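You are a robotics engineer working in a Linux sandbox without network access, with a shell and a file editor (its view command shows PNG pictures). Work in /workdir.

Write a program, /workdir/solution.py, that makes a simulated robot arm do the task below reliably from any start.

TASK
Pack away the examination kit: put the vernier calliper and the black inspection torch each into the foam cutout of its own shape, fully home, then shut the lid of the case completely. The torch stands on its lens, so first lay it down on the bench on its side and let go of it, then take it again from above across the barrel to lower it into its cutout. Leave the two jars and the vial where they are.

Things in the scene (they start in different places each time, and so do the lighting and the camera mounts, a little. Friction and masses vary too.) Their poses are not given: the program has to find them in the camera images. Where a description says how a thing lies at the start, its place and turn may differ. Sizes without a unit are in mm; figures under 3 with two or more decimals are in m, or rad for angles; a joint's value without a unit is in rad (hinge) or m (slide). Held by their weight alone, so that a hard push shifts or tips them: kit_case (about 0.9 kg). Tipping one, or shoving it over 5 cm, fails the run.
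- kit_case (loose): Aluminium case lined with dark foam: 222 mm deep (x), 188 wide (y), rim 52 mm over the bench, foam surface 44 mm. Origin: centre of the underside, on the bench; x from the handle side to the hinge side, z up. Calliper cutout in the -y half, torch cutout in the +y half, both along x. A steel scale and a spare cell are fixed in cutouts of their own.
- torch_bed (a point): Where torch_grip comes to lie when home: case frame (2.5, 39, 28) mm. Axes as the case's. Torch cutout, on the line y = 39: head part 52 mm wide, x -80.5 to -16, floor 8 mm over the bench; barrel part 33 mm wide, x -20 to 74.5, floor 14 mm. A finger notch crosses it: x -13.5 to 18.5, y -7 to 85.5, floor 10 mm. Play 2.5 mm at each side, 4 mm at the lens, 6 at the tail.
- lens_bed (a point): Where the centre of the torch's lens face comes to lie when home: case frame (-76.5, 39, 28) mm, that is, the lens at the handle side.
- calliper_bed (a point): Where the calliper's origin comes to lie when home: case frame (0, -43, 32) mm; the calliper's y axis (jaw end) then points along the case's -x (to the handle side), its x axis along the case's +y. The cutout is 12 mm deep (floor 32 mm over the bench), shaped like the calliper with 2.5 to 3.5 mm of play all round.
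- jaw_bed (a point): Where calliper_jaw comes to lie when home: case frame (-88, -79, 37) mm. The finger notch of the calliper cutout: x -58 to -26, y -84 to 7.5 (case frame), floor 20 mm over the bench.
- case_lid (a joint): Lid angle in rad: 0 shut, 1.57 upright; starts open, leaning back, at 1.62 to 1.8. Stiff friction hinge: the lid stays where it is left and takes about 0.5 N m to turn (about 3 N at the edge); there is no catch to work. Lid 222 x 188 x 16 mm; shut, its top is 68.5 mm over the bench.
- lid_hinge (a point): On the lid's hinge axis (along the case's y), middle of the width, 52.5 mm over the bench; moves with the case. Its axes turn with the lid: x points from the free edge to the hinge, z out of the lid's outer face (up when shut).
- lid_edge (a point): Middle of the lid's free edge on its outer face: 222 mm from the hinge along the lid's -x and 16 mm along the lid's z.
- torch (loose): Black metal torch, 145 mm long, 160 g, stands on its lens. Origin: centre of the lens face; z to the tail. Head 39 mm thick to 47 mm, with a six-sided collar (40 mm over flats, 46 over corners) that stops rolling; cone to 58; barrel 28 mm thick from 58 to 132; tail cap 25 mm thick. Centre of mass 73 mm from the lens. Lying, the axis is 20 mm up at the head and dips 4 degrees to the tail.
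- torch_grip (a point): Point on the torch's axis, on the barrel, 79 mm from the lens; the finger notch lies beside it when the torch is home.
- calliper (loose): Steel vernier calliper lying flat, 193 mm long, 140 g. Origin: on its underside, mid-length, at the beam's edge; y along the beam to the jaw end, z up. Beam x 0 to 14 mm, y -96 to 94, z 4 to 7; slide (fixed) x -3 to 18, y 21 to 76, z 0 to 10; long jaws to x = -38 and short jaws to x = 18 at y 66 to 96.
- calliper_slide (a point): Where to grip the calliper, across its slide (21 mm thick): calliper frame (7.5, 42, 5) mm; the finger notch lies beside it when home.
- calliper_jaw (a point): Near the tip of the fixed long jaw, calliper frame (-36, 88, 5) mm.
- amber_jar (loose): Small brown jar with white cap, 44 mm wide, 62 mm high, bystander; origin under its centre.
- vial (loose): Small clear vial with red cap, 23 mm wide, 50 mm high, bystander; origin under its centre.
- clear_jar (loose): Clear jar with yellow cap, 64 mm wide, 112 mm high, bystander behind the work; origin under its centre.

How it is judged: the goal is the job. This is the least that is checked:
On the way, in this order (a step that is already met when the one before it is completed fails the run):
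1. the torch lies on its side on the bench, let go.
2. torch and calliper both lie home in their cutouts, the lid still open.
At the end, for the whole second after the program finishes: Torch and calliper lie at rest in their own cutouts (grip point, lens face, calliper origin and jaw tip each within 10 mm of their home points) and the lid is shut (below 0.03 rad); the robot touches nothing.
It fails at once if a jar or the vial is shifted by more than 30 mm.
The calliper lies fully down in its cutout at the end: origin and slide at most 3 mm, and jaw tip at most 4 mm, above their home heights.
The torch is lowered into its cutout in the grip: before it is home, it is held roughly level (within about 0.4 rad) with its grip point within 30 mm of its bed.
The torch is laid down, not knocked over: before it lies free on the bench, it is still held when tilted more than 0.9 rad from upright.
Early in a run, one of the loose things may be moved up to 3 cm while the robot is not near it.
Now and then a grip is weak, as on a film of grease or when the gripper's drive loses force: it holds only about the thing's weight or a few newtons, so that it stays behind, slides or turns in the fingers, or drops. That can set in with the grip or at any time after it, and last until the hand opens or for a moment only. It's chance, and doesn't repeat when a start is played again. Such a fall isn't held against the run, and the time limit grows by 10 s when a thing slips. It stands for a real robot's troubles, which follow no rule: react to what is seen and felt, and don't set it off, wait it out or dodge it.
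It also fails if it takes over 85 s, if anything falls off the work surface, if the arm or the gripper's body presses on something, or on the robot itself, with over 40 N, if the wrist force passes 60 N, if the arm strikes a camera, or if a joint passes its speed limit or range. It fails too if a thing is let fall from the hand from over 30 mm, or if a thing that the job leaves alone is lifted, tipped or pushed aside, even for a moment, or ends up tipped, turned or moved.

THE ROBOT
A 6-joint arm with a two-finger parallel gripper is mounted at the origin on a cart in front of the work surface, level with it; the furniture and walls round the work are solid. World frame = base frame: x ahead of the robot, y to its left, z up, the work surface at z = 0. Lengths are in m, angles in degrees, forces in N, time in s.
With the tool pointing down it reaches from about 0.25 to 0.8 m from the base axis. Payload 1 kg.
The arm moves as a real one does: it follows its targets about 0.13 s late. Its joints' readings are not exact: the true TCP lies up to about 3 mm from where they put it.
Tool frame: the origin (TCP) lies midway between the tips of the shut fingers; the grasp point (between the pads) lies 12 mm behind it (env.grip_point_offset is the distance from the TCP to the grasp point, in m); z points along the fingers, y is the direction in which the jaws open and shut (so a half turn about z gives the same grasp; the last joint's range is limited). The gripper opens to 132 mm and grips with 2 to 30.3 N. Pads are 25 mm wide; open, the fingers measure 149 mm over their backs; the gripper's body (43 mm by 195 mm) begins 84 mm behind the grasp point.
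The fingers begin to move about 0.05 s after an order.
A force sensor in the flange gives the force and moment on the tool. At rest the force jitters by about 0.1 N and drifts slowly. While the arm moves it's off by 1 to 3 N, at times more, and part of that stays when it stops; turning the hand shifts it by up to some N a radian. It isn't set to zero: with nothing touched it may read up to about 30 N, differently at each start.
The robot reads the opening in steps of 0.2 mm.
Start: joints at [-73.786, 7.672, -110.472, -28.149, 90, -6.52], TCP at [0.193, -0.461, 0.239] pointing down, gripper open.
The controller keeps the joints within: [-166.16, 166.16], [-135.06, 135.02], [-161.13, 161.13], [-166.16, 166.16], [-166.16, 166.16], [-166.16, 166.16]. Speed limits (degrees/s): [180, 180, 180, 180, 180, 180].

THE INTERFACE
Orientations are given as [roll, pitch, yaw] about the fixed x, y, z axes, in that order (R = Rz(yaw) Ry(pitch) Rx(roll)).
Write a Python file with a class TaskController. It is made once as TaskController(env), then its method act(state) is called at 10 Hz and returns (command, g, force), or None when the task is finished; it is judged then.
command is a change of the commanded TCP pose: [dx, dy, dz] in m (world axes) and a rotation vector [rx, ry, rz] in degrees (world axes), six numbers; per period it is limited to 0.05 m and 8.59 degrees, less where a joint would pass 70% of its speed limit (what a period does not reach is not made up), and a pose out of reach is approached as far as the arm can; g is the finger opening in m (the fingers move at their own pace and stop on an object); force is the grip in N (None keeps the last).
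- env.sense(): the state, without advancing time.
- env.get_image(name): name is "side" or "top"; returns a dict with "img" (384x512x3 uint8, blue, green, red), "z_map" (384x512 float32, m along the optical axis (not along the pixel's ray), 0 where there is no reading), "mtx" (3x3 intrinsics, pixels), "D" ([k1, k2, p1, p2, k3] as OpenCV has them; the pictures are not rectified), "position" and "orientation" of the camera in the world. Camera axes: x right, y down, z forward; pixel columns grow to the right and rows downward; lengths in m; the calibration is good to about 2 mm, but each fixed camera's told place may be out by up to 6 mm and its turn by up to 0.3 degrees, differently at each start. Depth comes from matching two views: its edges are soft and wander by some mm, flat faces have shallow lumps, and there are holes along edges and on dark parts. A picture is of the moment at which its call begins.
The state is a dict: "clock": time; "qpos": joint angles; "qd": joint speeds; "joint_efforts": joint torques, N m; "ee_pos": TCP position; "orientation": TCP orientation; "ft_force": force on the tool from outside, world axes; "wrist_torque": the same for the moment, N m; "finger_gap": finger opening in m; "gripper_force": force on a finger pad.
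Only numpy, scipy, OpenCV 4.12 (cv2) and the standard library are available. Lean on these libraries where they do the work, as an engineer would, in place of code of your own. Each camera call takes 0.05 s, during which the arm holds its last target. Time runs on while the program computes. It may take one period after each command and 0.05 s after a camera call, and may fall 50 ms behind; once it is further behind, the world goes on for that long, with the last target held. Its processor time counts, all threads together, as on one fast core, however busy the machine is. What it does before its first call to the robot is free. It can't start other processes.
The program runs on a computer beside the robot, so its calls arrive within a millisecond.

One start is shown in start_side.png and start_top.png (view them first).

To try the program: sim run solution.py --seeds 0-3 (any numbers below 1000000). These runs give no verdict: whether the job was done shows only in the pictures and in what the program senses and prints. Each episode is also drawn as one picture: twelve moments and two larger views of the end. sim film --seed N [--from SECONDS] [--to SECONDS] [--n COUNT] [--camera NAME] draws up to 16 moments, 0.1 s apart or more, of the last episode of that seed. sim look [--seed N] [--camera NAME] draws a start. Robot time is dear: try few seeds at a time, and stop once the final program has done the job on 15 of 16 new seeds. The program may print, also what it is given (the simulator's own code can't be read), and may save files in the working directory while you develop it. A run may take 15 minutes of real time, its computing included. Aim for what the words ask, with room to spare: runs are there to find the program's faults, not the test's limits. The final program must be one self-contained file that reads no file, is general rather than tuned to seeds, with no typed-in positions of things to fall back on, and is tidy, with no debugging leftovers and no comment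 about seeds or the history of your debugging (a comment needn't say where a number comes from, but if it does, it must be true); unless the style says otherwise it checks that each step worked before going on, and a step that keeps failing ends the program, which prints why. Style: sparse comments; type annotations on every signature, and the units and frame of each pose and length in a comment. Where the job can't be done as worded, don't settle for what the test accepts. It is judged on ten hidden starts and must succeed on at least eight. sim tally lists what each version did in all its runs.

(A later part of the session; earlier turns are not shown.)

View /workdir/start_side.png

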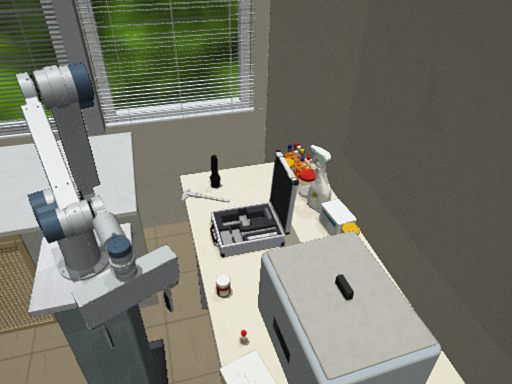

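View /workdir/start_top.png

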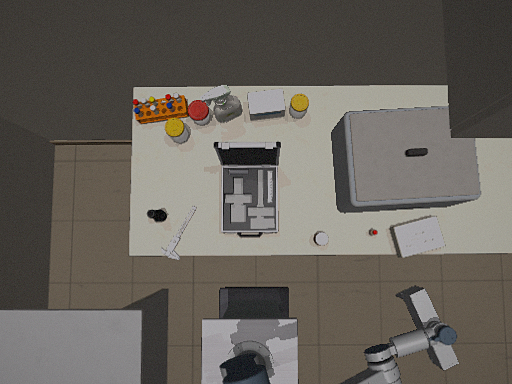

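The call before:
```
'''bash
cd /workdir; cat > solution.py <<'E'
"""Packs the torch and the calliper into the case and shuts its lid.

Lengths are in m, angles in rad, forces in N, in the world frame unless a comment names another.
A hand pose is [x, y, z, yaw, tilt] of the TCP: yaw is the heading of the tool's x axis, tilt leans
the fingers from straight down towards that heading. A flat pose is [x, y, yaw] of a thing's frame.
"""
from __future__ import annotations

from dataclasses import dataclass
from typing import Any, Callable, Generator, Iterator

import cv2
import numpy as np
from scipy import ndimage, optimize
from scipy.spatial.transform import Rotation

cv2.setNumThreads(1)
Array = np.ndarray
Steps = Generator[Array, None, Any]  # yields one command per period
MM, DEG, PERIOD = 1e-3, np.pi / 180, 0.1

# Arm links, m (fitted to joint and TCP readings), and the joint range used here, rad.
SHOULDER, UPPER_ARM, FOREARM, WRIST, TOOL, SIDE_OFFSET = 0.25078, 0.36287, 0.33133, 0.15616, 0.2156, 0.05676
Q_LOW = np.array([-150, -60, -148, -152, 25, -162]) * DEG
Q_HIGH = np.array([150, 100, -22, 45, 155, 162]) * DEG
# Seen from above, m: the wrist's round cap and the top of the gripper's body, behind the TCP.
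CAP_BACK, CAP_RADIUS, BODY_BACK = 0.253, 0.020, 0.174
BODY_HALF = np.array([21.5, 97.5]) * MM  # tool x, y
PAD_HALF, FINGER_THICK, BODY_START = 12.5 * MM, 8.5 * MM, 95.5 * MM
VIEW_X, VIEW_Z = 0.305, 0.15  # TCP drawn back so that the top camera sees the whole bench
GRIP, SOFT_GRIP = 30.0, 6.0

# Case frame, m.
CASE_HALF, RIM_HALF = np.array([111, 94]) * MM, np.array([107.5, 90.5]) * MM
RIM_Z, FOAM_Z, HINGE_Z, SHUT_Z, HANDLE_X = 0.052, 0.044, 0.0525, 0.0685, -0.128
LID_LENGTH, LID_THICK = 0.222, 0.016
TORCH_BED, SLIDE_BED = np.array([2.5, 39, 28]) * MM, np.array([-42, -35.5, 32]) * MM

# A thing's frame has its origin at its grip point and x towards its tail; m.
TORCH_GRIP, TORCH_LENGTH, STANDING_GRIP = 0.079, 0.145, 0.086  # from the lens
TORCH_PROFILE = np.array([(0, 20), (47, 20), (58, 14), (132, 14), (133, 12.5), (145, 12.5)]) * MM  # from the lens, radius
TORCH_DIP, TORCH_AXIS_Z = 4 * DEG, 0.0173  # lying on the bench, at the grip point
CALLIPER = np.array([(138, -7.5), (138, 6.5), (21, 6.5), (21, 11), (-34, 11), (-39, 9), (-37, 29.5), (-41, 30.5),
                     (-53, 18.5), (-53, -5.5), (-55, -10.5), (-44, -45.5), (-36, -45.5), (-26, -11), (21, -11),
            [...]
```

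        found = self._match_calliper(blue * inner - 0.05 * taken, lines * inner, 0.0, self.edge_distance > 0)
        flat, score = self._fit_calliper(blue, lines, found, 0.0)
        self.cal_score = score
        self.calliper = Thing(flat) if score > 0.03 else None

    def _match_calliper(self, area: Array, lines: Array, base: float, allowed: Array) -> Array:
        window = ndimage.find_objects(allowed.astype(np.uint8))[0]
        xy = MAP_XY[window]
        area, lines = (self.view.sample(m.astype(np.float32), xy, base + 0.007) for m in (area, lines))
        best, best_score = None, -np.inf
        for yaw, area_kernel, line_kernel in CALLIPER_KERNELS:
            score = (cv2.filter2D(area, -1, area_kernel, borderType=cv2.BORDER_CONSTANT)
                     + cv2.filter2D(lines, -1, line_kernel, borderType=cv2.BORDER_CONSTANT))
            _, peak, _, (j, i) = cv2.minMaxLoc(score, allowed[window].astype(np.uint8))
            if peak > best_score:
                best, best_score = np.r_[xy[i, j], yaw], peak
        return best

    def _fit_calliper(self, area: Array, lines: Array, start: Array, base: float) -> tuple[Array, float]:
        edge, normal = outline(CALLIPER, 2 * MM)
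        seams = np.vstack([np.linspace(a, b, round(np.linalg.norm(b - a) / (2 * MM))) for a, b in CALLIPER_SEAMS])
        sides = np.array([edge - 2 * MM * normal, edge + 2 * MM * normal])
        marks = np.vstack([edge + 0.5 * MM * normal, seams])

        def score(flat: Array) -> float:
            inside, outside = self.view.sample(area, to_world(flat, sides), base + 0.007)
            return float(np.mean(inside - outside) + 0.6 * self.view.sample(lines, to_world(flat, marks), base + 0.007).mean())

        starts = [start + np.r_[turn(np.array([dx, 0]), start[2]), 0] for dx in (-0.005, 0, 0.005)]
        return max((maximise(score, s, (2 * MM, 2 * MM, 0.03)) for s in starts), key=lambda fit: fit[1])

    def heights(self, without: Thing | None = None) -> Array:
        keep = (self.z > 0.02) & (self.cloud[..., 0] > self.front - 0.005)
        keep &= cv2.dilate(self.case_cover, disc(5)) == 0
        solids = [self._lid_points(60)]
        if self.torch is not None:
            keep &= cv2.dilate(torch_cover(self.view, self.torch), disc(9)) == 0
            if self.torch is not without:
                rings = torch_solid(self.torch)
                solids += [np.linspace(a, b, 24).reshape(-1, 3) for a, b in zip(rings, rings[1:])]
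        if self.calliper is not None and self.calliper is not without:
            solids.append(at_height(to_world(self.calliper.flat, outline(CALLIPER, CELL)[0]), self.calliper.base + 0.012))
        points = np.vstack([self.cloud[keep]] + solids)
        heights = np.zeros(MAP_SHAPE, np.float32)
        np.maximum.at(heights, cells(points[:, :2]), points[:, 2])
        local = to_local(self.case, MAP_XY)
        box = (np.abs(local) < CASE_HALF).all(2) | (np.abs(local - [HANDLE_X + 0.02, 0]) < [0.02, 0.045]).all(2)
        return cv2.morphologyEx(np.maximum(heights, box * np.float32(RIM_Z)), cv2.MORPH_CLOSE, disc(3))


def hand_offset(view: View, pose: Array) -> Array | None:
    """Where the top camera sees the upright hand, less where its joints put it: [x, y, yaw]."""
    z = pose[2] + CAP_BACK
    grid = np.dstack(np.meshgrid(*[np.arange(-48, 49, 1.0) * MM] * 2))
    patch = view.sample(view.image, pose[:2] + grid, z)
    blue = np.clip((patch[..., 0] - patch[..., 2]) / (patch.mean(2) + 30), 0, 0.15)
    match = cv2.matchTemplate(blue, np.pad(disc(39), 6).astype(np.float32), cv2.TM_CCOEFF_NORMED)
    _, quality, _, (j, i) = cv2.minMaxLoc(match)
    if quality < 0.5:
        return None
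    centre = pose[:2] + grid[i + 25, j + 25]
    spokes = turn(np.array([1.0, 0.0]), np.linspace(0, 2 * np.pi, 72, endpoint=False))
    radii = np.arange(13, 28, 0.25) * MM
    for _ in range(2):
        colours = view.sample(view.image, centre + spokes[:, None] * radii[:, None], z)
        change = np.linalg.norm(colours - np.median(colours[:, :8], (0, 1)), axis=2)
        rim = []
        for spoke, profile in zip(spokes, change):
            first = int(np.argmax(profile > 28))
            if first > 8:
                rim.append(centre + spoke * radii[np.argmax(profile > max(profile[first:first + 13].max() / 2, 20))])
        if len(rim) < 30:
            return None
        fit = optimize.least_squares(lambda c: np.linalg.norm(rim - c[:2], axis=1) - c[2], np.r_[centre, CAP_RADIUS],
                                     loss="cauchy", f_scale=0.6 * MM, x_scale=MM)
        centre = fit.x[:2]
    cap = np.r_[centre, pose[3]]

    edge, normal = outline(rectangle(BODY_HALF - 0.6 * MM), 2 * MM)
    sides = np.array([edge - 1.5 * MM * normal, edge + 1.5 * MM * normal])[:, np.abs(edge[:, 1]) > 0.04]

    def contrast(flat: Array) -> float:
        inside, outside = view.sample(view.image, to_world(flat, sides), pose[2] + BODY_BACK)
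        return float(np.sqrt(np.linalg.norm(inside - outside, axis=1) + 5).mean())

    body = maximise(contrast, cap, (0.7 * MM, 0.7 * MM, 0.005))[0]
    print('   hand cap', np.round((cap[:2]-pose[:2])*1e3,1), 'r', round(fit.x[2]*1e3,1), 'body', np.round((body-pose[[0,1,3]])*[1e3,1e3,1/DEG],2), 'q', round(quality,2))  #DBG
    if (np.abs(body - cap) > [2.5 * MM, 2.5 * MM, DEG]).any():
        body = cap
    return (cap + body) / 2 - pose[[0, 1, 3]]


# ---------------------------------------------------------------- planning

class Space:
    """Distances to everything on the bench but the thing to be handled."""

    def __init__(self, scene: Scene, without: Thing | None = None) -> None:
        self.scene = scene
        heights = scene.heights(without)
        slices = np.array([cv2.distanceTransform((heights <= max(z, 0.005)).astype(np.uint8), cv2.DIST_L2, 3)
                           for z in np.arange(0, 0.45, LEVEL)]).clip(0, 30) * np.float32(CELL)
        squares = slices ** 2
        field = squares.copy()
        for k in range(1, 11):
            np.minimum(field[k:], squares[:-k] + np.float32((k * LEVEL) ** 2), out=field[k:])
        self.field = np.sqrt(field)

    def distance(self, points: Array) -> Array:
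        level = np.clip(np.round(points[..., 2] / LEVEL - 0.5), 0, len(self.field) - 1).astype(int)
        return self.field[(level, *cells(points[..., :2]))]

    def clearance(self, poses: Array, points: Array) -> Array:
        """Least distance of the arm and some tool-frame points from things, for each pose; -1 out of reach."""
        centres, radii = arm_spheres(poses)
        least = np.minimum(self.distance(carried(poses, points)).min(1), (self.distance(centres) - radii).min(1))
        least = np.minimum(least, (centres[..., 2] - radii).min(1))
        return np.where(reachable(poses), np.minimum(least, FAR), -1.0)

    def approach(self, poses: Array, points: Array, rise: float) -> Array:
        """Clearance on the way straight down to each pose."""
        return np.min([self.clearance(poses + [0, 0, dz, 0, 0], points) for dz in (0, rise / 2, rise)], 0)

    def route(self, start: Array, goal: Array, gap: float, load: Array | None = None) -> Array:
        """The best clear trajectory: up, across (by way of one more point if need be) and down."""
        points = hand_points(gap) if load is None else np.vstack([hand_points(gap), load])
        ends = self.clearance(np.array([start, goal]), points).min()
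        good = min(ends - 0.002, 0.018)
        middle = (start + goal) / 2
        detours = [np.r_[middle[:2] + offset, middle[2], yaw, middle[4]]
                   for offset in np.array([(0.06, 0), (-0.07, 0), (-0.14, 0), (-0.07, 0.08), (-0.07, -0.08), (0, 0.08)])
                   for yaw in {middle[3], start[3], goal[3]}]
        best, best_cost = None, np.inf
        for vias in [[]] + [[via] for via in detours]:
            for z in (0, 0.09, 0.125, 0.17, 0.23, 0.31):
                if 0 < z <= min(start[2], goal[2]):
                    continue
                corners = [start, *(raised(p, z) for p in (start, *vias, goal)), goal]
                rough = np.vstack([np.linspace(a, b, 7) for a, b in zip(corners, corners[1:])])
                if self.clearance(rough, points).min() < min(good, MIN_CLEARANCE):
                    continue
                path = trajectory(corners)
                clear = self.clearance(path, points).min()
                if clear < min(good, MIN_CLEARANCE) or clear < 0:
                    continue
                cost = len(path) * PERIOD + 200 * max(good - clear, 0)
                if load is not None:
                    if carried(path, load)[..., 2].min() < 0.004:
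                        continue
                    inset = self.scene.edge_distance[cells(path[:, :2])]
                    cost += 12 * z + 60 * max(min(inset[0], inset[-1], 0.04) - inset.min(), 0)
                if cost < best_cost:
                    best, best_cost = path, cost
                if clear >= good:
                    if not vias and z <= 0.125:
                        return best
                    break
        if best is None:
            raise NoPlan("no clear path")
        return best

    def resting_places(self, shape: Array) -> Iterator[tuple[Array, float]]:
        """Flat poses at which an outline lies on the free bench, each with a cost for lack of room."""
        spots = MAP_XY[::6, ::6][(self.scene.edge_distance[::6, ::6] > 0.04) & (self.field[0, ::6, ::6] > 0.025)]
        spots = spots[np.linalg.norm(spots, axis=1) < 0.72]
        for yaw in np.arange(-180, 180, 15) * DEG:
            index = cells(spots[:, None] + turn(shape, yaw))
            room, inset = self.field[0][index].min(1), self.scene.edge_distance[index].min(1)
            cost = 60 * np.maximum(0.045 - room, 0) + 40 * np.maximum(0.08 - inset, 0)
            for i in np.flatnonzero((room > 0.018) & (inset > 0.025)):
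                yield np.r_[spots[i], yaw], cost[i]


def travel_time(start: Array, goals: Array) -> Array:
    move = np.atleast_2d(goals - start)
    return np.maximum(np.linalg.norm(move[:, :3], axis=1) / 0.3, np.hypot(move[:, 3], move[:, 4]) / (78 * DEG))


def crowding(clearance: Array) -> Array:
    """Cost of little clearance, in s."""
    return np.where(clearance < MIN_CLEARANCE, np.inf, 150 * np.maximum(0.03 - clearance, 0))


def poses_over(flats: Array, z: float, tilt: float, half_turn: float = 0.0) -> Array:
    bearing = np.arctan2(flats[:, 1], flats[:, 0])
    yaw = bearing + wrap(flats[:, 2] + half_turn - bearing)
    return np.column_stack([flats[:, :2], np.full(len(yaw), z), yaw, np.full(len(yaw), tilt)])


def plan_laying(space: Space, torch: Thing, start: Array) -> tuple[Array, Array, Array]:
    """A slanting grip on the standing torch, the pose in which it then lies, and the trajectory between them."""
    behind = 0.009
    shape = torch_solid(Thing(np.zeros(3)))[:, ::2].reshape(-1, 3)[:, :2]
    places = list(space.resting_places(shape))
    if not places:
        raise NoPlan("no room to lay the torch down")
    flats, room = np.array([p[0] for p in places]), np.array([p[1] for p in places])
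    room += 4 * np.linalg.norm(flats[:, :2] - torch.flat[:2], axis=1)
    nearest = np.argsort(room + 0.3 * np.abs(wrap(flats[:, 2] - space.scene.case[2])))[:500]
    flats, room = flats[nearest], room[nearest]
    again = poses_over(flats, 0.007, -TORCH_DIP)
    room += crowding(space.clearance(again, hand_points(0.07)))
    room += travel_time(hand_pose(np.r_[space.scene.bed(TORCH_BED)[:2], 0], space.scene.case[2]), again)
    options = []
    for tilt in np.array([45, 55, 36]) * DEG:
        point = np.r_[torch.flat[:2], torch.base + STANDING_GRIP]
        grips = np.array([hand_pose(point, yaw, tilt, behind) for yaw in np.arange(-180, 180, 15) * DEG])
        grip_cost = crowding(space.approach(grips, hand_points(0.09), 0.08)) + travel_time(start, grips)
        lays = poses_over(flats, TORCH_AXIS_Z, tilt - np.pi / 2 - TORCH_DIP)
        lays[:, :3] += hand_rotation(lays).apply([0, 0, behind])
        lay_cost = room + crowding(space.approach(lays, hand_points(0.06), 0.06)) + 3 * abs(tilt - 45 * DEG)
        for grip, cost in zip(grips, grip_cost):
            total = cost + lay_cost + travel_time(grip, lays)
            options += [(total[i], grip, lays[i]) for i in np.argsort(total)[:2] if np.isfinite(total[i])]
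    for _, grip, lay in sorted(options, key=lambda option: option[0])[:6]:
        try:
            load = in_hand(grip, torch_solid(torch)[:, ::2])
            return grip, lay, space.route(grip + [0, 0, 0.025, 0, 0], lay + [0, 0, 0.04, 0, 0], 0.03, load)
        except NoPlan:
            continue
    raise NoPlan("no clear way to lay the torch down")


def plan_grip(space: Space, thing: Thing, z: float, dip: float, bed: Array, start: Array) -> tuple[Array, Array | None]:
    """A grip across a lying thing and the pose over its bed; None for that if it must first be put elsewhere."""
    options = []
    for half_turn, side in ((0.0, 1), (np.pi, -1)):
        place = hand_pose(np.r_[bed[:2], 0.06], bed[2] + half_turn)
        for lean in np.array([0, 15, -15, 28, -28]) * DEG:
            grip = hand_pose(np.r_[thing.flat[:2], z], thing.flat[2] + half_turn, lean - side * dip)
            grip[2] += PAD_HALF * abs(np.sin(lean))
            points = hand_points(0.05)
            if thing.base > 0:
                points = points[points[:, 2] < -0.05]
            clear = space.approach(grip[None], points, 0.05)[0]
            direct = lean == 0 and reachable(place[None])[0]
            cost = crowding(clear) + travel_time(start, grip)[0] + (travel_time(grip, place)[0] if direct else 15)
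            options.append((cost, grip, place if direct else None))
    cost, grip, place = min(options, key=lambda option: option[0])
    if not np.isfinite(cost):
        raise NoPlan("no room for the hand")
    return grip, place


def plan_rest(space: Space, pose: Array, side: int, shape: Array, bed: Array) -> Array:
    """Where to put a held thing on the bench so that it can be taken again; side is 1 if its tail is along tool x."""
    places = list(space.resting_places(shape))
    if not places:
        raise NoPlan("no room on the bench")
    flats, cost = np.array([p[0] for p in places]), np.array([p[1] for p in places])
    rests = poses_over(flats, 0.006, pose[4], 0.0 if side > 0 else np.pi)
    again = poses_over(flats, 0.006, 0.0)
    cost += travel_time(pose, rests) + travel_time(hand_pose(np.r_[bed[:2], 0], bed[2]), again)
    best = np.argsort(cost)[:400]
    points = hand_points(0.06)
    cost = cost[best] + crowding(np.minimum(space.clearance(rests[best], points), space.clearance(again[best], points)))
    if not np.isfinite(cost.min()):
        raise NoPlan("no room on the bench")
    return rests[best[cost.argmin()]]


def lid_sweep(scene: Scene) -> Array:
    """Hand poses in which the shut fingers push the lid's outer face from just behind it to nearly shut."""
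    start = scene.lid + (0.17 if scene.lid > 1.2 else 0.12)
    angles = np.linspace(start, 0.06, max(3, round(start / (8 * DEG))))
    x, z = lid_point(angles, LID_LENGTH - 0.026, LID_THICK)
    for lean in np.array([0, 8, 16, 24, 32]) * DEG:
        tilt = lean * np.clip(angles / 1.5, 0, 1)
        xy = to_world(scene.case, np.column_stack([x + PAD_HALF * np.cos(tilt), np.zeros_like(x)]))
        poses = np.column_stack([xy, z + PAD_HALF * np.sin(tilt), np.full_like(x, scene.case[2]), tilt])
        # The finger's flank, not only its tip, has to start behind the lid.
        poses[0, :2] += turn(np.array([0.03 * np.sin(lean), 0]), scene.case[2])
        if reachable(np.vstack([poses, poses[0] + [0, 0, 0.065, 0, 0]])).all():
            return poses
    raise NoPlan("the lid is out of reach")


# ---------------------------------------------------------------- the job

class TaskController:
    def __init__(self, env: Any) -> None:
        self.env = env
        self.state: dict = {}
        self.pose = np.zeros(5)  # commanded hand pose
        self.opening, self.force = 0.09, GRIP
        self.shift = np.zeros(2)  # correction of the top camera's told x, y
        self.bench_z = 0.0  # TCP reading with the fingertips on the bench
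        self.held_gap: float | None = None
        self.seated: set[str] = set()
        self.steps = self.run()

    def act(self, state: dict) -> tuple[Array, float, float] | None:
        self.state = state
        command = next(self.steps, None)
        return None if command is None else (command, self.opening, self.force)

    def say(self, text: str) -> None:
        print(f"{self.state['clock']:5.1f} s: {text}")

    # ---- motion

    def measured(self) -> Array:
        """The hand pose as the joints read it."""
        matrix = Rotation.from_euler("xyz", self.state["orientation"], degrees=True).as_matrix()
        yaw = self.pose[3] + wrap(np.arctan2(matrix[0, 1], -matrix[1, 1]) - self.pose[3])
        return np.r_[self.state["ee_pos"], yaw, np.arctan2(matrix[2, 0], -matrix[2, 2])]

    def step(self, pose: Array) -> Steps:
        spin = hand_rotation(pose) * hand_rotation(self.pose).inv()
        command = np.r_[pose[:3] - self.pose[:3], spin.as_rotvec(degrees=True)]
        self.pose = pose.copy()
        yield command

    def wait(self, periods: int) -> Steps:
        for _ in range(periods):
            yield from self.step(self.pose)

    def follow(self, path: Array) -> Steps:
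        """Stops if a held thing is lost or the hand runs into something."""
        baseline = np.array(self.state["ft_force"])
        for pose in path:
            yield from self.step(pose)
            self.check_hold()
            change = self.state["ft_force"] - baseline
            baseline += 0.15 * change
            if np.linalg.norm(change) > 12:
                self.say(f"bump {change.round(1)}")  #DBG
                return False
        return True

    def move(self, *corners: Array, speed: float = 0.25) -> Steps:
        return (yield from self.follow(trajectory([self.pose, *corners], speed)))

    def travel(self, space: Space, goal: Array, load: Array | None = None) -> Steps:
        gap = max(self.opening, self.state["finger_gap"]) if load is None else self.state["finger_gap"]
        return (yield from self.follow(space.route(self.pose, goal, gap, load)))

    def settle(self) -> Steps:
        yield from self.wait(2)
        for _ in range(6):
            if np.abs(self.state["qd"]).max() < 1.5:
                break
            yield from self.wait(1)

    def trim(self) -> Steps:
        """Takes out what the arm at rest still lacks of its commanded pose."""
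        rotation = Rotation.from_euler("xyz", self.state["orientation"], degrees=True)
        spin = (hand_rotation(self.pose) * rotation.inv()).as_rotvec(degrees=True)
        self.say(f"trim {np.round((self.pose[:3] - self.state['ee_pos'])*1e3,1)} {spin.round(2)}")  #DBG
        yield np.r_[self.pose[:3] - self.state["ee_pos"], spin]

    def wrench(self) -> Array:
        return np.r_[self.state["ft_force"], self.state["wrist_torque"]]

    def lower(self, goal: Array, speed: float, force: float, moment: float = np.inf) -> Steps:
        """Moves slowly until something is felt; returns the change in force and moment then, or None at the goal."""
        start, recent = self.pose, [self.wrench()]
        count = max(1, round(np.linalg.norm(goal[:3] - start[:3]) / (speed * PERIOD)))
        for pose in [*np.linspace(start, goal, count + 1)[1:], goal, goal]:
            yield from self.step(pose)
            self.check_hold()
            change = self.wrench() - np.median(recent, 0)
            if change[2] > force or np.hypot(*change[3:5]) > moment or np.linalg.norm(change[:3]) > 2 * force:
                self.touch_z = self.state["ee_pos"][2]
                self.say(f"touch z {self.touch_z*1e3:.1f} cmd {self.pose[2]*1e3:.1f} {change.round(2)}")  #DBG
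                yield from self.step(np.r_[self.pose[:2], self.touch_z, self.pose[3:]])
                return change
            recent.append(self.wrench())
        self.touch_z = self.state["ee_pos"][2]
        return None

    # ---- fingers

    def fingers(self, opening: float) -> Steps:
        self.opening = opening
        yield from self.wait(2)
        for _ in range(20):
            gap = self.state["finger_gap"]
            yield from self.wait(1)
            if abs(self.state["finger_gap"] - gap) < 0.5 * MM:
                break

    def grasp(self, width: float) -> Steps:
        self.force = GRIP
        yield from self.fingers(0.0)
        gap = self.state["finger_gap"]
        self.say(f"grasp {gap*1e3:.1f} {self.state['gripper_force']:.1f}")  #DBG
        if abs(gap - width) > 2.5 * MM:
            yield from self.release(0.03)
            raise Retry(f"the fingers closed to {gap / MM:.0f} mm")
        self.held_gap = gap

    def release(self, extra: float) -> Steps:
        self.held_gap, self.force = None, GRIP
        yield from self.fingers(max(self.state["finger_gap"], 0.02) + extra)

    def check_hold(self) -> None:
        if self.held_gap is not None and self.state["finger_gap"] < 1.5 * MM:
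            self.held_gap = None
            raise Retry("the thing slipped out of the fingers")

    def firm(self) -> bool:
        return abs(self.state["finger_gap"] - self.held_gap) < 1.5 * MM and self.state["gripper_force"] > GRIP / 2

    # ---- seeing

    def view(self, count: int) -> View:
        return View([self.env.get_image("top") for _ in range(count)], self.shift)

    def local_offset(self) -> Array:
        """What to add to a hand pose taken from the pictures, here, to meet the thing seen there."""
        self.state = self.env.sense()
        pose = self.measured()
        offset = hand_offset(self.view(2), pose) if abs(pose[4]) < 0.5 * DEG else None
        return np.zeros(5) if offset is None else -np.array([offset[0], offset[1], 0, offset[2], 0])

    def draw_back(self, scene: Scene, y: float) -> Steps:
        yaw = np.pi * round(self.pose[3] / np.pi)
        goals = np.array([[VIEW_X, y, VIEW_Z, heading, 0] for heading in (yaw, 0.0)])
        goal = goals[0] if reachable(goals)[0] else goals[1]
        space = Space(scene)
        if not (yield from self.travel(space, goal)):
            yield from self.move(raised(self.pose, self.pose[2] + 0.05))
            yield from self.travel(space, goal)
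        yield from self.settle()

    def look(self) -> Scene:
        scene = Scene(self.view(3))
        scene.find_calliper()
        self.say(f"case {scene.case.round(4)} lid {scene.lid:.2f} torch {scene.torch} cal {scene.calliper} {scene.cal_score:.3f}")  #DBG
        return scene

    # ---- steps

    def set_down(self, rest: Array, extra: float, drift: float = 0.0) -> Steps:
        """Lowers a held thing onto the bench; one that has turned in the fingers is eased flat before letting go."""
        yield from self.lower(raised(rest, rest[2] + 0.012), 0.06, 4.0)
        if self.touch_z < rest[2] + 0.016:
            yield from self.lower(rest - [0, 0, 0.006, 0, 0], 0.02, 2.5)
        height = self.touch_z - rest[2]
        if height > 0.008:
            self.force = SOFT_GRIP
            goal = np.r_[self.pose[:2] + turn(np.array([drift * height, 0]), self.pose[3]), rest[2:]]
            yield from self.lower(goal, 0.04, 10.0)
        yield from self.release(extra)
        yield from self.move(self.pose + [0, 0, 0.055, 0, 0])

    def lay_torch(self, scene: Scene) -> Steps:
        torch = scene.torch
        space = Space(scene, torch)
        grip, lay, path = plan_laying(space, torch, self.pose)
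        self.say(f"lay {grip.round(3)} {lay.round(3)}")  #DBG
        self.opening = 0.09
        if not (yield from self.travel(Space(scene), grip + [0, 0, 0.088, 0, 0])):
            raise Retry("the hand met something on its way to the torch")
        yield from self.wait(1)
        if self.has_moved(scene):
            raise Retry("the torch has been moved")
        if not (yield from self.move(grip, speed=0.15)):
            raise Retry("the hand met something above the torch")
        yield from self.wait(1)
        yield from self.grasp(0.028)
        yield from self.move(path[0], speed=0.1)
        yield from self.follow(path)
        yield from self.wait(1)
        yield from self.set_down(np.r_[self.pose[:2], lay[2], self.pose[3:]], 0.03, drift=0.8)

    def has_moved(self, scene: Scene) -> bool:
        """Whether light bench shows where the standing torch was seen."""
        view = self.view(1)
        hand = cv2.dilate((~(view.cloud()[..., 2] < 0.16)).astype(np.uint8), disc(3))
        seen = cv2.erode(torch_cover(view, scene.torch), disc(3)) & (1 - hand)
        light = view.grey[seen > 0] > 1.3 * scene.dark_limit
        self.say(f"moved? {light.size} {light.sum()}")  #DBG
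        return bool(light.sum() > max(12, 0.2 * light.size))

    def pack(self, scene: Scene, name: str) -> Steps:
        is_torch = name == "torch"
        thing = scene.torch if is_torch else scene.calliper
        bed_point = TORCH_BED if is_torch else SLIDE_BED
        bed = scene.bed(bed_point)
        space = Space(scene, thing)
        tip = 0.007 if is_torch else 0.0012  # of the fingertips over what the thing lies on
        grip, place = plan_grip(space, thing, thing.base + tip, TORCH_DIP * is_torch, bed, self.pose)
        side = 1 if np.cos(grip[3] - thing.flat[2]) > 0 else -1
        solid = torch_solid(thing)[:, ::2] if is_torch else calliper_solid(thing)
        load = in_hand(grip, solid)
        self.say(f"grip {grip.round(3)} {place}")  #DBG

        self.opening = 0.06 if is_torch else 0.046
        hover = grip + [0, 0, 0.05 if is_torch else 0.028, 0, 0]
        hover[4] = 0.0 if place is not None else hover[4]
        if not (yield from self.travel(Space(scene), hover)):
            raise Retry(f"the hand met something on its way to the {name}")
        yield from self.settle()
        yield from self.trim()
        grip += self.local_offset()
        yield from self.move(grip + [0, 0, 0.008, 0, 0], speed=0.12)
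        yield from self.wait(1)
        if is_torch:
            yield from self.lower(grip, 0.03, 4.0)
        elif (yield from self.lower(grip - [0, 0, 0.008, 0, 0], 0.015, 2.5)) is not None:
            if thing.base == 0 and place is not None:
                if self.touch_z > 0.0055:
                    raise Retry("the fingers came down on something")
                self.bench_z = self.touch_z
            yield from self.step(self.pose + [0, 0, tip, 0, 0])
        yield from self.grasp(0.028 if is_torch else 0.021)
        yield from self.move(self.pose + [0, 0, 0.03, 0, 0], speed=0.12)

        if place is not None and self.firm():
            place[2] = bed_point[2] + tip + (-TORCH_AXIS_Z if is_torch else self.bench_z)
            above = place + np.r_[turn(np.array([0 if is_torch else -0.012, 0]), bed[2]), 0, 0, 0]
            above[2] = RIM_Z + (0.036 if is_torch else 0.022)
            if (yield from self.travel(space, above, load)) and self.firm():
                if (yield from self.insert(place, bed[2], 0.040 if is_torch else 0.016, is_torch)):
                    yield from self.release(0.016)
                    self.seated.add(name)
                    yield from self.move(raised(self.pose, RIM_Z + 0.03))
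                    return
                yield from self.move(above)
        rest = plan_rest(space, np.r_[self.pose[:4], grip[4]], side, to_local(thing.flat, solid.reshape(-1, 3)), bed)
        rest[2] = grip[2] - thing.base
        yield from self.travel(space, rest + [0, 0, 0.035, 0, 0], load)
        yield from self.set_down(np.r_[self.pose[:2], rest[2], self.pose[3:]], 0.025)
        raise Retry(f"the {name} was put on the bench to be taken afresh")

    def insert(self, place: Array, heading: float, depth: float, is_torch: bool) -> Steps:
        """Lowers the held thing into its cutout, feeling round for it if it lands on the foam."""
        yield from self.settle()
        yield from self.trim()
        place = place + self.local_offset()
        # Case-frame offsets, in the order tried.
        offsets = np.array([(0, 0), (2.5, 0), (0, 2.2), (0, -2.2), (-2.5, 0), (3, 2.5), (3, -2.5), (5.5, 0),
                            (-3, 2.5), (-3, -2.5)]) * MM
        start_z = place[2] + depth
        for attempt in range(len(offsets)):
            aim = place + np.r_[turn(offsets[attempt], heading), 0, 0, 0]
            yield from self.move(np.r_[aim[:2], start_z, aim[3:]], speed=0.1)
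            yield from self.wait(1 if attempt else 2)
            felt = yield from self.lower(aim - [0, 0, 0.006, 0, 0], 0.025 if is_torch else 0.015, 2.5,
                                         np.inf if is_torch else 0.15)
            short = self.touch_z - place[2]
            self.say(f"insert {attempt} short {short*1e3:.1f}")  #DBG
            if short < (0.007 if is_torch else 0.004):
                return felt is not None
            if not self.firm():
                return False
            if attempt == 0 and turn(felt[3:5], -heading)[1] < 0:
                offsets[:, 0] *= -1  # touched on the hinge side: try towards the handle first
            start_z = min(start_z, self.touch_z + 0.004) if not is_torch else start_z
            yield from self.step(np.r_[self.pose[:2], self.touch_z + 0.003, self.pose[3:]])
        return False

    def shut_lid(self, scene: Scene) -> Steps:
        sweep = lid_sweep(scene)
        self.opening = 0.0
        if not (yield from self.travel(Space(scene), sweep[0] + [0, 0, 0.06, 0, 0])):
            raise Retry("the hand met something on its way to the lid")
        yield from self.move(sweep[0], speed=0.15)
        ticks = np.linspace(0, len(sweep) - 1, max(8, round(18 * scene.lid)))
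        yield from self.follow(np.stack([np.interp(ticks, np.arange(len(sweep)), c) for c in sweep.T], -1))
        yield from self.lower(self.pose - [0, 0, 0.022, 0, 0], 0.015, 7.0)
        pressed = self.touch_z - self.bench_z
        yield from self.move(self.pose + [0, 0, 0.04, 0, 0])
        return pressed < SHUT_Z + 0.004

    def next_step(self, scene: Scene) -> Steps:
        """Does the first thing that is still to be done and that there is room for."""
        torch_home = scene.torch is not None and scene.torch.home
        calliper_home = scene.calliper is None and "calliper" in self.seated
        steps = []
        if scene.torch is not None and not torch_home:
            steps.append(self.lay_torch(scene) if scene.torch.standing else self.pack(scene, "torch"))
        if scene.calliper is not None and not calliper_home:
            steps.append(self.pack(scene, "calliper"))
        if torch_home and calliper_home:
            return True
        for step in steps:
            try:
                yield from step
                return False
            except NoPlan as error:
                if self.held_gap is not None or step is steps[-1]:
                    raise
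                self.say(str(error))
        raise Retry(f"the {'calliper' if torch_home else 'torch'} is not to be seen")

    def job(self) -> Steps:
        self.pose[3] = self.state["orientation"][2] * DEG
        self.pose = self.measured()
        scene = Scene(self.view(2))
        yield from self.draw_back(scene, scene.torch.flat[1] - 0.08 if scene.torch else 0.0)
        yield from self.trim()
        self.shift = self.local_offset()[:2]
        failures = 0
        while True:
            scene = self.look()
            try:
                if (yield from self.next_step(scene)):
                    break
            except Retry as error:
                failures += 1
                self.say(str(error))
                if failures > 5:
                    raise NoPlan("too many failed tries") from error
                self.opening = max(self.opening, 0.05)
                yield from self.move(raised(self.pose, self.pose[2] + 0.04))
            yield from self.draw_back(scene, self.pose[1])
        for _ in range(3):
            shut = yield from self.shut_lid(scene)
            yield from self.draw_back(scene, self.pose[1])
            scene = Scene(self.view(2), scene.case)
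            self.say(f"lid {scene.lid:.3f} {shut}")  #DBG
            if shut and scene.lid < 0.06:
                return
        raise NoPlan("the lid does not shut")

    def run(self) -> Steps:
        try:
            yield from self.job()
            self.say("the kit is packed and the lid is shut")
        except (NoPlan, Retry) as error:
            self.say(f"giving up: {error}")
E
cat > off.py <<'E'
import pickle,glob,time,sys,numpy as np,cv2
from solution import *
T=[]
for i,f in enumerate(sorted(glob.glob('data/g*.pkl'))):
    d=pickle.load(open(f,'rb'));t=time.process_time()
    v=View(d['top'],np.zeros(2));s=Scene(v);t1=time.process_time();s.find_calliper();t2=time.process_time()
    print(i,s.case.round(3),'lid %.2f'%s.lid,s.torch and (s.torch.flat.round(3),s.torch.standing),s.calliper and s.calliper.flat.round(3),'%.3f'%s.cal_score,'t %.2f %.2f'%(t1-t,t2-t1))
    im=cv2.resize(v.image[100:270,110:360].astype(np.uint8),None,fx=3,fy=3,interpolation=cv2.INTER_CUBIC)
    def dr(P,c):
        for p in (v.project(P.reshape(-1,3))-[110,100]+.5)*3-.5: cv2.circle(im,tuple(np.round(p).astype(int)),0,c,-1)
    if s.calliper: dr(at_height(to_world(s.calliper.flat,outline(CALLIPER,.002)[0]),.007),(0,0,255))
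    if s.torch: dr(torch_solid(s.torch),(0,255,0))
    dr(s._lid_points(6),(255,0,255));dr(at_height(to_world(s.case,outline(rectangle(RIM_HALF),.005)[0]),RIM_Z),(255,0,0))
    try:
        t=time.process_time();sp=Space(s,s.torch);t1=time.process_time();st=np.array([VIEW_X,s.torch.flat[1]-.08,VIEW_Z,0,0])
        g,l,p=plan_laying(sp,s.torch,st);t2=time.process_time()
        r=Space(s).route(st,g+[0,0,.088,0,0],.09)
        r0=Space(s).route(np.array([.193,-.461,.238,-1.174,0]),st,.13)
        print('   lay',g.round(2),l.round(2),len(r0),len(r),len(p),p[:,2].max().round(2),'t %.2f %.2f'%(t1-t,t2-t1))
        dr(torch_solid(Thing(l[[0,1,3]])),(0,255,255))
        s.torch=None;sp=Space(s,s.calliper);bed=s.bed(SLIDE_BED)
        g,pl=plan_grip(sp,s.calliper,.001,0,bed,st);t=time.process_time()
        if pl is not None:
            ab=pl+np.r_[turn(np.array([-.012,0]),bed[2]),0,0,0];ab[2]=RIM_Z+.022
            r=sp.route(g+[0,0,.03,0,0],ab,.021,in_hand(g,calliper_solid(s.calliper)))
            pl[2]=.033;hp=hand_points(.03)
            print('   cal',g.round(2),'clear',sp.approach(g[None],hand_points(.05),.05).round(3),sp.clearance(pl[None],hp[hp[:,2]<-.08]).round(3),len(r),r[:,2].max().round(2),'t %.2f'%(time.process_time()-t))
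        else: print('   cal STAGE',g.round(2),plan_rest(sp,g,1 if np.cos(g[3]-s.calliper.flat[2])>0 else -1,CALLIPER,bed).round(2))
        sw=lid_sweep(s);r=sp.route(np.array([VIEW_X,-.05,VIEW_Z,0,0]),sw[0]+[0,0,.06,0,0],0.);print('   lid',sw[0].round(2),sp.clearance(sw[:1],hand_points(0)).round(3),len(r))
    except NoPlan as e: print('   NOPLAN',e)
    cv2.putText(im,str(i),(3,20),0,.7,(0,255,255));T.append(im[:,:620])
for k in range(0,30,12): cv2.imwrite(f'pics/o{k}.png',np.vstack([np.hstack(T[i:i+3]) for i in range(k,min(k+12,30),3)]))
E
OMP_NUM_THREADS=1 python3 off.py
```

```text
0 [ 0.511 -0.048  0.247] lid 1.77 (array([0.598, 0.34 , 0.   ]), True) [0.477 0.24  4.96 ] 0.108 t 0.08 0.31
   lay [0.6  0.35 0.08 1.05 0.79] [ 0.58  0.26  0.01  1.31 -0.86] 22 13 16 0.1 t 0.08 0.08
   cal [ 0.48  0.24  0.   -1.32  0.  ] clear [0.04] [0.04] 21 0.09 t 0.01
   lid [0.71 0.   0.23 0.25 0.  ] [0.026] 15
1 [ 0.548 -0.042  0.31 ] lid 1.68 (array([0.444, 0.343, 0.   ]), True) [0.634 0.247 1.081] 0.117 t 0.07 0.32
   lay [0.45 0.35 0.08 0.26 0.79] [ 0.51  0.24  0.01  0.79 -0.86] 22 10 18 0.1 t 0.06 0.08
   cal STAGE [0.63 0.25 0.01 1.08 0.49] [0.54 0.17 0.01 0.79 0.49]
   lid [0.73 0.02 0.24 0.31 0.  ] [0.027] 15
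2 [ 0.537  0.001 -0.118] lid 1.72 (array([0.495, 0.315, 0.   ]), True) [0.647 0.304 5.539] 0.112 t 0.09 0.31
   lay [ 0.5   0.31  0.08 -0.52  0.79] [ 0.51  0.27  0.01 -0.79 -0.86] 21 10 16 0.1 t 0.05 0.08
   cal [ 0.65  0.3   0.   -0.74  0.  ] clear [0.04] [0.04] 19 0.09 t 0.10
   lid [ 0.74 -0.02  0.23 -0.12  0.  ] [0.025] 16
3 [ 0.561 -0.02  -0.084] lid 1.63 (array([0.509, 0.35 , 0.   ]), True) [0.401 0.25  5.475] 0.106 t 0.07 0.33
   lay [ 0.52  0.35  0.08 -0.26  0.79] [ 0.53  0.29  0.01 -0.26 -0.86] 22 10 16 0.1 t 0.07 0.09
   cal [ 0.4   0.25  0.   -0.81  0.  ] clear [0.04] [0.04] 17 0.09 t 0.01
   lid [ 0.74 -0.03  0.24 -0.08  0.  ] [0.031] 16
4 [ 0.529 -0.006 -0.117] lid 1.74 (array([0.62 , 0.273, 0.   ]), True) [0.415 0.278 5.464] 0.092 t 0.07 0.32
   lay [0.62 0.28 0.08 1.31 0.79] [ 0.61  0.26  0.01  1.57 -0.86] 20 15 16 0.1 t 0.04 0.09
   cal [ 0.42  0.28  0.   -0.82  0.  ] clear [0.04] [0.04] 16 0.09 t 0.01
   lid [ 0.73 -0.03  0.23 -0.12  0.  ] [0.026] 15
5 [ 0.522 -0.095 -0.101] lid 1.63 (array([0.486, 0.315, 0.   ]), True) [0.47  0.141 2.307] 0.129 t 0.07 0.32
   lay [ 0.49  0.31  0.08 -0.52  0.79] [ 0.51  0.24  0.01 -0.79 -0.86] 22 10 16 0.1 t 0.05 0.09
   cal [0.47 0.14 0.   2.31 0.  ] clear [0.04] [0.04] 26 0.09 t 0.01
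   lid [ 0.7  -0.11  0.24 -0.1   0.  ] [0.031] 15
6 [0.533 0.018 0.219] lid 1.82 (array([0.414, 0.214, 0.   ]), True) [ 0.556  0.22  -0.008] 0.058 t 0.09 0.31
   lay [ 0.42  0.21  0.08 -0.26  0.96] [ 0.55  0.31  0.01 -0.   -0.68] 19 12 20 0.1 t 0.05 0.09
   cal [ 0.56  0.22  0.   -0.01  0.  ] clear [0.04] [0.04] 18 0.09 t 0.10
   lid [0.74 0.07 0.23 0.22 0.  ] [0.025] 16
7 [ 0.514 -0.082 -0.305] lid 1.67 (array([0.487, 0.145, 0.   ]), True) [0.641 0.226 1.355] 0.113 t 0.07 0.32
   NOPLAN no clear path
8 [ 0.502 -0.096 -0.246] lid 1.78 (array([0.539, 0.226, 0.   ]), True) [0.421 0.251 5.324] 0.144 t 0.07 0.31
   lay [ 0.54  0.22  0.08 -0.79  0.79] [ 0.53  0.25  0.01 -1.31 -0.86] 19 12 16 0.1 t 0.05 0.09
   cal [ 0.42  0.25  0.   -0.96  0.  ] clear [0.04] [0.04] 18 0.09 t 0.01
   lid [ 0.71 -0.15  0.23 -0.25  0.  ] [0.023] 15
9 [ 0.498 -0.136  0.036] lid 1.76 (array([0.471, 0.222, 0.   ]), True) [0.621 0.372 5.215] 0.112 t 0.12 0.31
   lay [0.48 0.22 0.08 0.   0.79] [ 0.53  0.14  0.01  0.   -0.86] 19 11 19 0.1 t 0.05 0.09
   cal [ 0.62  0.37  0.   -1.07  0.  ] clear [0.04] [0.04] 24 0.17 t 0.09
   lid [ 0.71 -0.13  0.23  0.04  0.  ] [0.023] 15
10 [ 0.524 -0.155 -0.045] lid 1.72 (array([0.539, 0.243, 0.   ]), True) [0.491 0.15  6.107] 0.115 t 0.07 0.32
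   lay [0.55 0.24 0.08 0.26 0.79] [ 0.53  0.05  0.01  0.26 -0.86] 20 11 21 0.1 t 0.04 0.09
   cal STAGE [ 0.49  0.15  0.01 -0.18  0.49] [ 0.51  0.05  0.01 -0.26  0.49]
   lid [ 0.72 -0.16  0.23 -0.04  0.  ] [0.027] 16
11 [ 0.519 -0.094 -0.414] lid 1.65 (array([0.566, 0.202, 0.   ]), True) [0.409 0.249 5.616] 0.105 t 0.07 0.30
   lay [ 0.57  0.2   0.08 -1.05  0.79] [ 0.6   0.17  0.01 -1.05 -0.86] 19 13 16 0.1 t 0.06 0.09
   cal [ 0.41  0.25  0.   -0.67  0.  ] clear [0.04] [0.04] 17 0.09 t 0.01
   lid [ 0.69 -0.17  0.24 -0.41  0.  ] [0.03] 15
12 [ 0.555 -0.117 -0.006] lid 1.71 (array([0.522, 0.138, 0.   ]), True) [0.643 0.181 1.597] 0.103 t 0.09 0.32
   NOPLAN no clear path
13 [ 0.533 -0.113 -0.177] lid 1.63 (array([0.645, 0.217, 0.   ]), True) [0.457 0.211 0.391] 0.108 t 0.10 0.34
   lay [0.65 0.22 0.08 0.52 0.79] [ 0.6   0.09  0.01  0.52 -0.86] 19 12 18 0.1 t 0.06 0.10
   cal [0.46 0.21 0.   0.39 0.  ] clear [0.04] [0.04] 17 0.09 t 0.01
   lid [ 0.71 -0.15  0.24 -0.18  0.  ] [0.03] 15
14 [ 0.579 -0.018  0.627] lid 1.75 (array([0.555, 0.304, 0.   ]), True) [0.478 0.266 5.663] 0.123 t 0.07 0.34
   lay [0.56 0.31 0.08 1.05 0.79] [ 0.61  0.28  0.01  2.36 -0.86] 21 13 20 0.1 t 0.05 0.09
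   cal STAGE [ 0.48  0.27  0.   -0.62  0.26] [0.51 0.19 0.01 0.26 0.26]
   lid [0.75 0.1  0.23 0.63 0.  ] [0.024] 17
15 [0.507 0.081 0.251] lid 1.72 (array([0.534, 0.296, 0.   ]), True) [0.415 0.278 0.903] 0.069 t 0.11 0.32
   lay [0.54 0.3  0.08 0.79 0.79] [ 0.56  0.31  0.01  1.05 -0.86] 21 12 19 0.1 t 0.06 0.09
   cal [0.41 0.28 0.   0.9  0.  ] clear [0.04] [0.04] 16 0.09 t 0.08
   lid [0.7  0.13 0.23 0.25 0.  ] [0.027] 15
16 [ 0.553 -0.018 -0.388] lid 1.74 (array([0.504, 0.249, 0.   ]), True) [0.571 0.363 5.31 ] 0.094 t 0.07 0.32
   lay [0.51 0.25 0.08 0.26 0.79] [ 0.53  0.19  0.01  0.26 -0.86] 20 11 19 0.1 t 0.05 0.08
   cal [ 0.57  0.36  0.   -0.97  0.  ] clear [0.019] [0.04] 20 0.17 t 0.08
   lid [ 0.74 -0.1   0.23 -0.39  0.  ] [0.026] 16
17 [ 0.566 -0.033  0.033] lid 1.66 (array([0.533, 0.233, 0.   ]), True) [0.483 0.306 6.009] 0.105 t 0.08 0.31
   lay [0.54 0.23 0.08 0.26 0.79] [ 0.51  0.19  0.01  0.26 -0.86] 20 11 19 0.1 t 0.05 0.09
   cal [ 0.48  0.31  0.   -0.27  0.  ] clear [0.027] [0.04] 19 0.17 t 0.08
   lid [ 0.75 -0.03  0.24  0.03  0.  ] [0.027] 16
18 [ 0.534 -0.054 -0.047] lid 1.80 (array([0.518, 0.198, 0.   ]), True) [0.575 0.255 2.905] 0.112 t 0.07 0.32
   lay [0.52 0.2  0.08 0.26 0.79] [ 0.53  0.14  0.01  0.26 -0.86] 19 11 19 0.1 t 0.05 0.09
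   cal [0.57 0.25 0.   2.91 0.  ] clear [0.008] [0.04] 30 0.09 t 0.09
   lid [ 0.75 -0.06  0.23 -0.05  0.  ] [0.023] 16
19 [ 0.545  0.071 -0.257] lid 1.68 (array([0.465, 0.292, 0.   ]), True) [0.625 0.253 0.129] 0.105 t 0.07 0.33
   lay [0.47 0.29 0.08 0.26 0.79] [ 0.51  0.31  0.01  0.52 -0.86] 21 11 20 0.1 t 0.05 0.09
   cal [0.63 0.25 0.   0.13 0.  ] clear [0.035] [0.04] 15 0.09 t 0.08
   lid [ 0.73  0.02  0.24 -0.26  0.  ] [0.027] 15
20 [ 0.556 -0.015  0.325] lid 1.71 (array([0.406, 0.167, 0.   ]), True) [0.564 0.213 0.98 ] 0.112 t 0.10 0.33
   NOPLAN no clear path
21 [ 0.551 -0.059 -0.451] lid 1.73 (array([0.56 , 0.377, 0.   ]), True) [0.419 0.246 5.811] 0.113 t 0.09 0.33
   lay [0.57 0.38 0.08 0.   0.79] [ 0.53  0.31  0.01 -0.   -0.86] 23 10 17 0.1 t 0.07 0.09
   cal [ 0.42  0.25  0.   -0.47  0.  ] clear [0.04] [0.04] 17 0.09 t 0.01
   lid [ 0.73 -0.15  0.23 -0.45  0.  ] [0.026] 16
22 [ 0.511 -0.139  0.085] lid 1.69 (array([0.496, 0.21 , 0.   ]), True) [0.572 0.373 6.13 ] 0.094 t 0.08 0.32
   lay [ 0.5   0.21  0.08 -0.52  0.79] [ 0.51  0.2   0.01 -0.79 -0.86] 19 11 16 0.1 t 0.08 0.10
   cal [ 0.57  0.37  0.   -0.15  0.  ] clear [0.036] [0.037] 24 0.17 t 0.10
   lid [ 0.7  -0.12  0.24  0.08  0.  ] [0.027] 15
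23 [ 0.547 -0.044  0.093] lid 1.74 (array([0.547, 0.251, 0.   ]), True) [0.626 0.297 4.564] 0.109 t 0.07 0.32
   lay [0.55 0.26 0.08 0.79 0.79] [ 0.51  0.21  0.01  1.05 -0.86] 20 12 17 0.1 t 0.05 0.09
   cal [ 0.63  0.3   0.   -1.72  0.  ] clear [0.009] [0.04] 24 0.17 t 0.10
   lid [ 0.75 -0.03  0.23  0.09  0.  ] [0.026] 16
24 [ 0.542 -0.082 -0.229] lid 1.73 (array([0.63 , 0.292, 0.   ]), True) [0.414 0.268 5.784] 0.049 t 0.10 0.33
   lay [ 0.63  0.29  0.08 -1.31  0.79] [ 0.61  0.25  0.01 -1.57 -0.86] 21 15 16 0.1 t 0.06 0.09
   cal [ 0.41  0.27  0.   -0.5   0.  ] clear [0.04] [0.04] 18 0.09 t 0.01
   lid [ 0.74 -0.13  0.23 -0.23  0.  ] [0.023] 16
25 [ 0.521 -0.115  0.195] lid 1.63 (array([0.601, 0.231, 0.   ]), True) [0.402 0.268 5.431] 0.104 t 0.14 0.32
   lay [0.6  0.24 0.08 1.05 0.79] [ 0.56  0.11  0.01  1.05 -0.86] 19 13 16 0.1 t 0.05 0.09
   cal [ 0.4   0.27  0.   -0.85  0.  ] clear [0.04] [0.04] 20 0.09 t 0.01
   lid [ 0.7  -0.08  0.24  0.19  0.  ] [0.031] 14
26 [0.529 0.032 0.347] lid 1.76 (array([0.464, 0.321, 0.   ]), True) [0.589 0.267 4.019] 0.108 t 0.13 0.33
   lay [0.47 0.32 0.08 0.52 0.79] [ 0.48  0.28  0.01  1.05 -0.86] 22 11 18 0.1 t 0.05 0.09
   cal [ 0.59  0.27  0.   -2.26  0.  ] clear [0.011] [0.04] 28 0.09 t 0.11
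   lid [0.72 0.1  0.23 0.35 0.  ] [0.026] 16
27 [0.518 0.021 0.338] lid 1.80 (array([0.423, 0.315, 0.   ]), True) [0.579 0.267 6.047] 0.113 t 0.08 0.33
   lay [0.43 0.32 0.08 0.52 0.79] [ 0.44  0.26  0.01  1.57 -0.86] 22 11 19 0.1 t 0.05 0.09
   cal [ 0.58  0.27  0.   -0.24  0.  ] clear [0.03] [0.04] 19 0.09 t 0.12
   lid [0.72 0.09 0.23 0.34 0.  ] [0.022] 15
28 [ 0.547 -0.043  0.035] lid 1.63 (array([0.502, 0.3  , 0.   ]), True) [0.42  0.254 5.708] 0.112 t 0.07 0.32
   lay [0.51 0.3  0.08 0.   0.79] [ 0.53  0.31  0.01 -0.   -0.86] 21 10 19 0.1 t 0.06 0.09
   cal [ 0.42  0.25  0.   -0.57  0.  ] clear [0.009] [0.04] 17 0.09 t 0.01
   lid [ 0.73 -0.04  0.24  0.04  0.  ] [0.027] 15
29 [ 0.512  0.063 -0.099] lid 1.65 (array([0.602, 0.37 , 0.   ]), True) [0.392 0.262 5.809] 0.117 t 0.07 0.34
   lay [ 0.61  0.37  0.08 -0.26  0.96] [ 0.53  0.31  0.01 -0.   -0.68] 23 11 16 0.1 t 0.06 0.09
   cal [ 0.39  0.26  0.   -0.47  0.  ] clear [0.04] [0.04] 14 0.09 t 0.01
   lid [ 0.7   0.04  0.24 -0.1   0.  ] [0.027] 15
```

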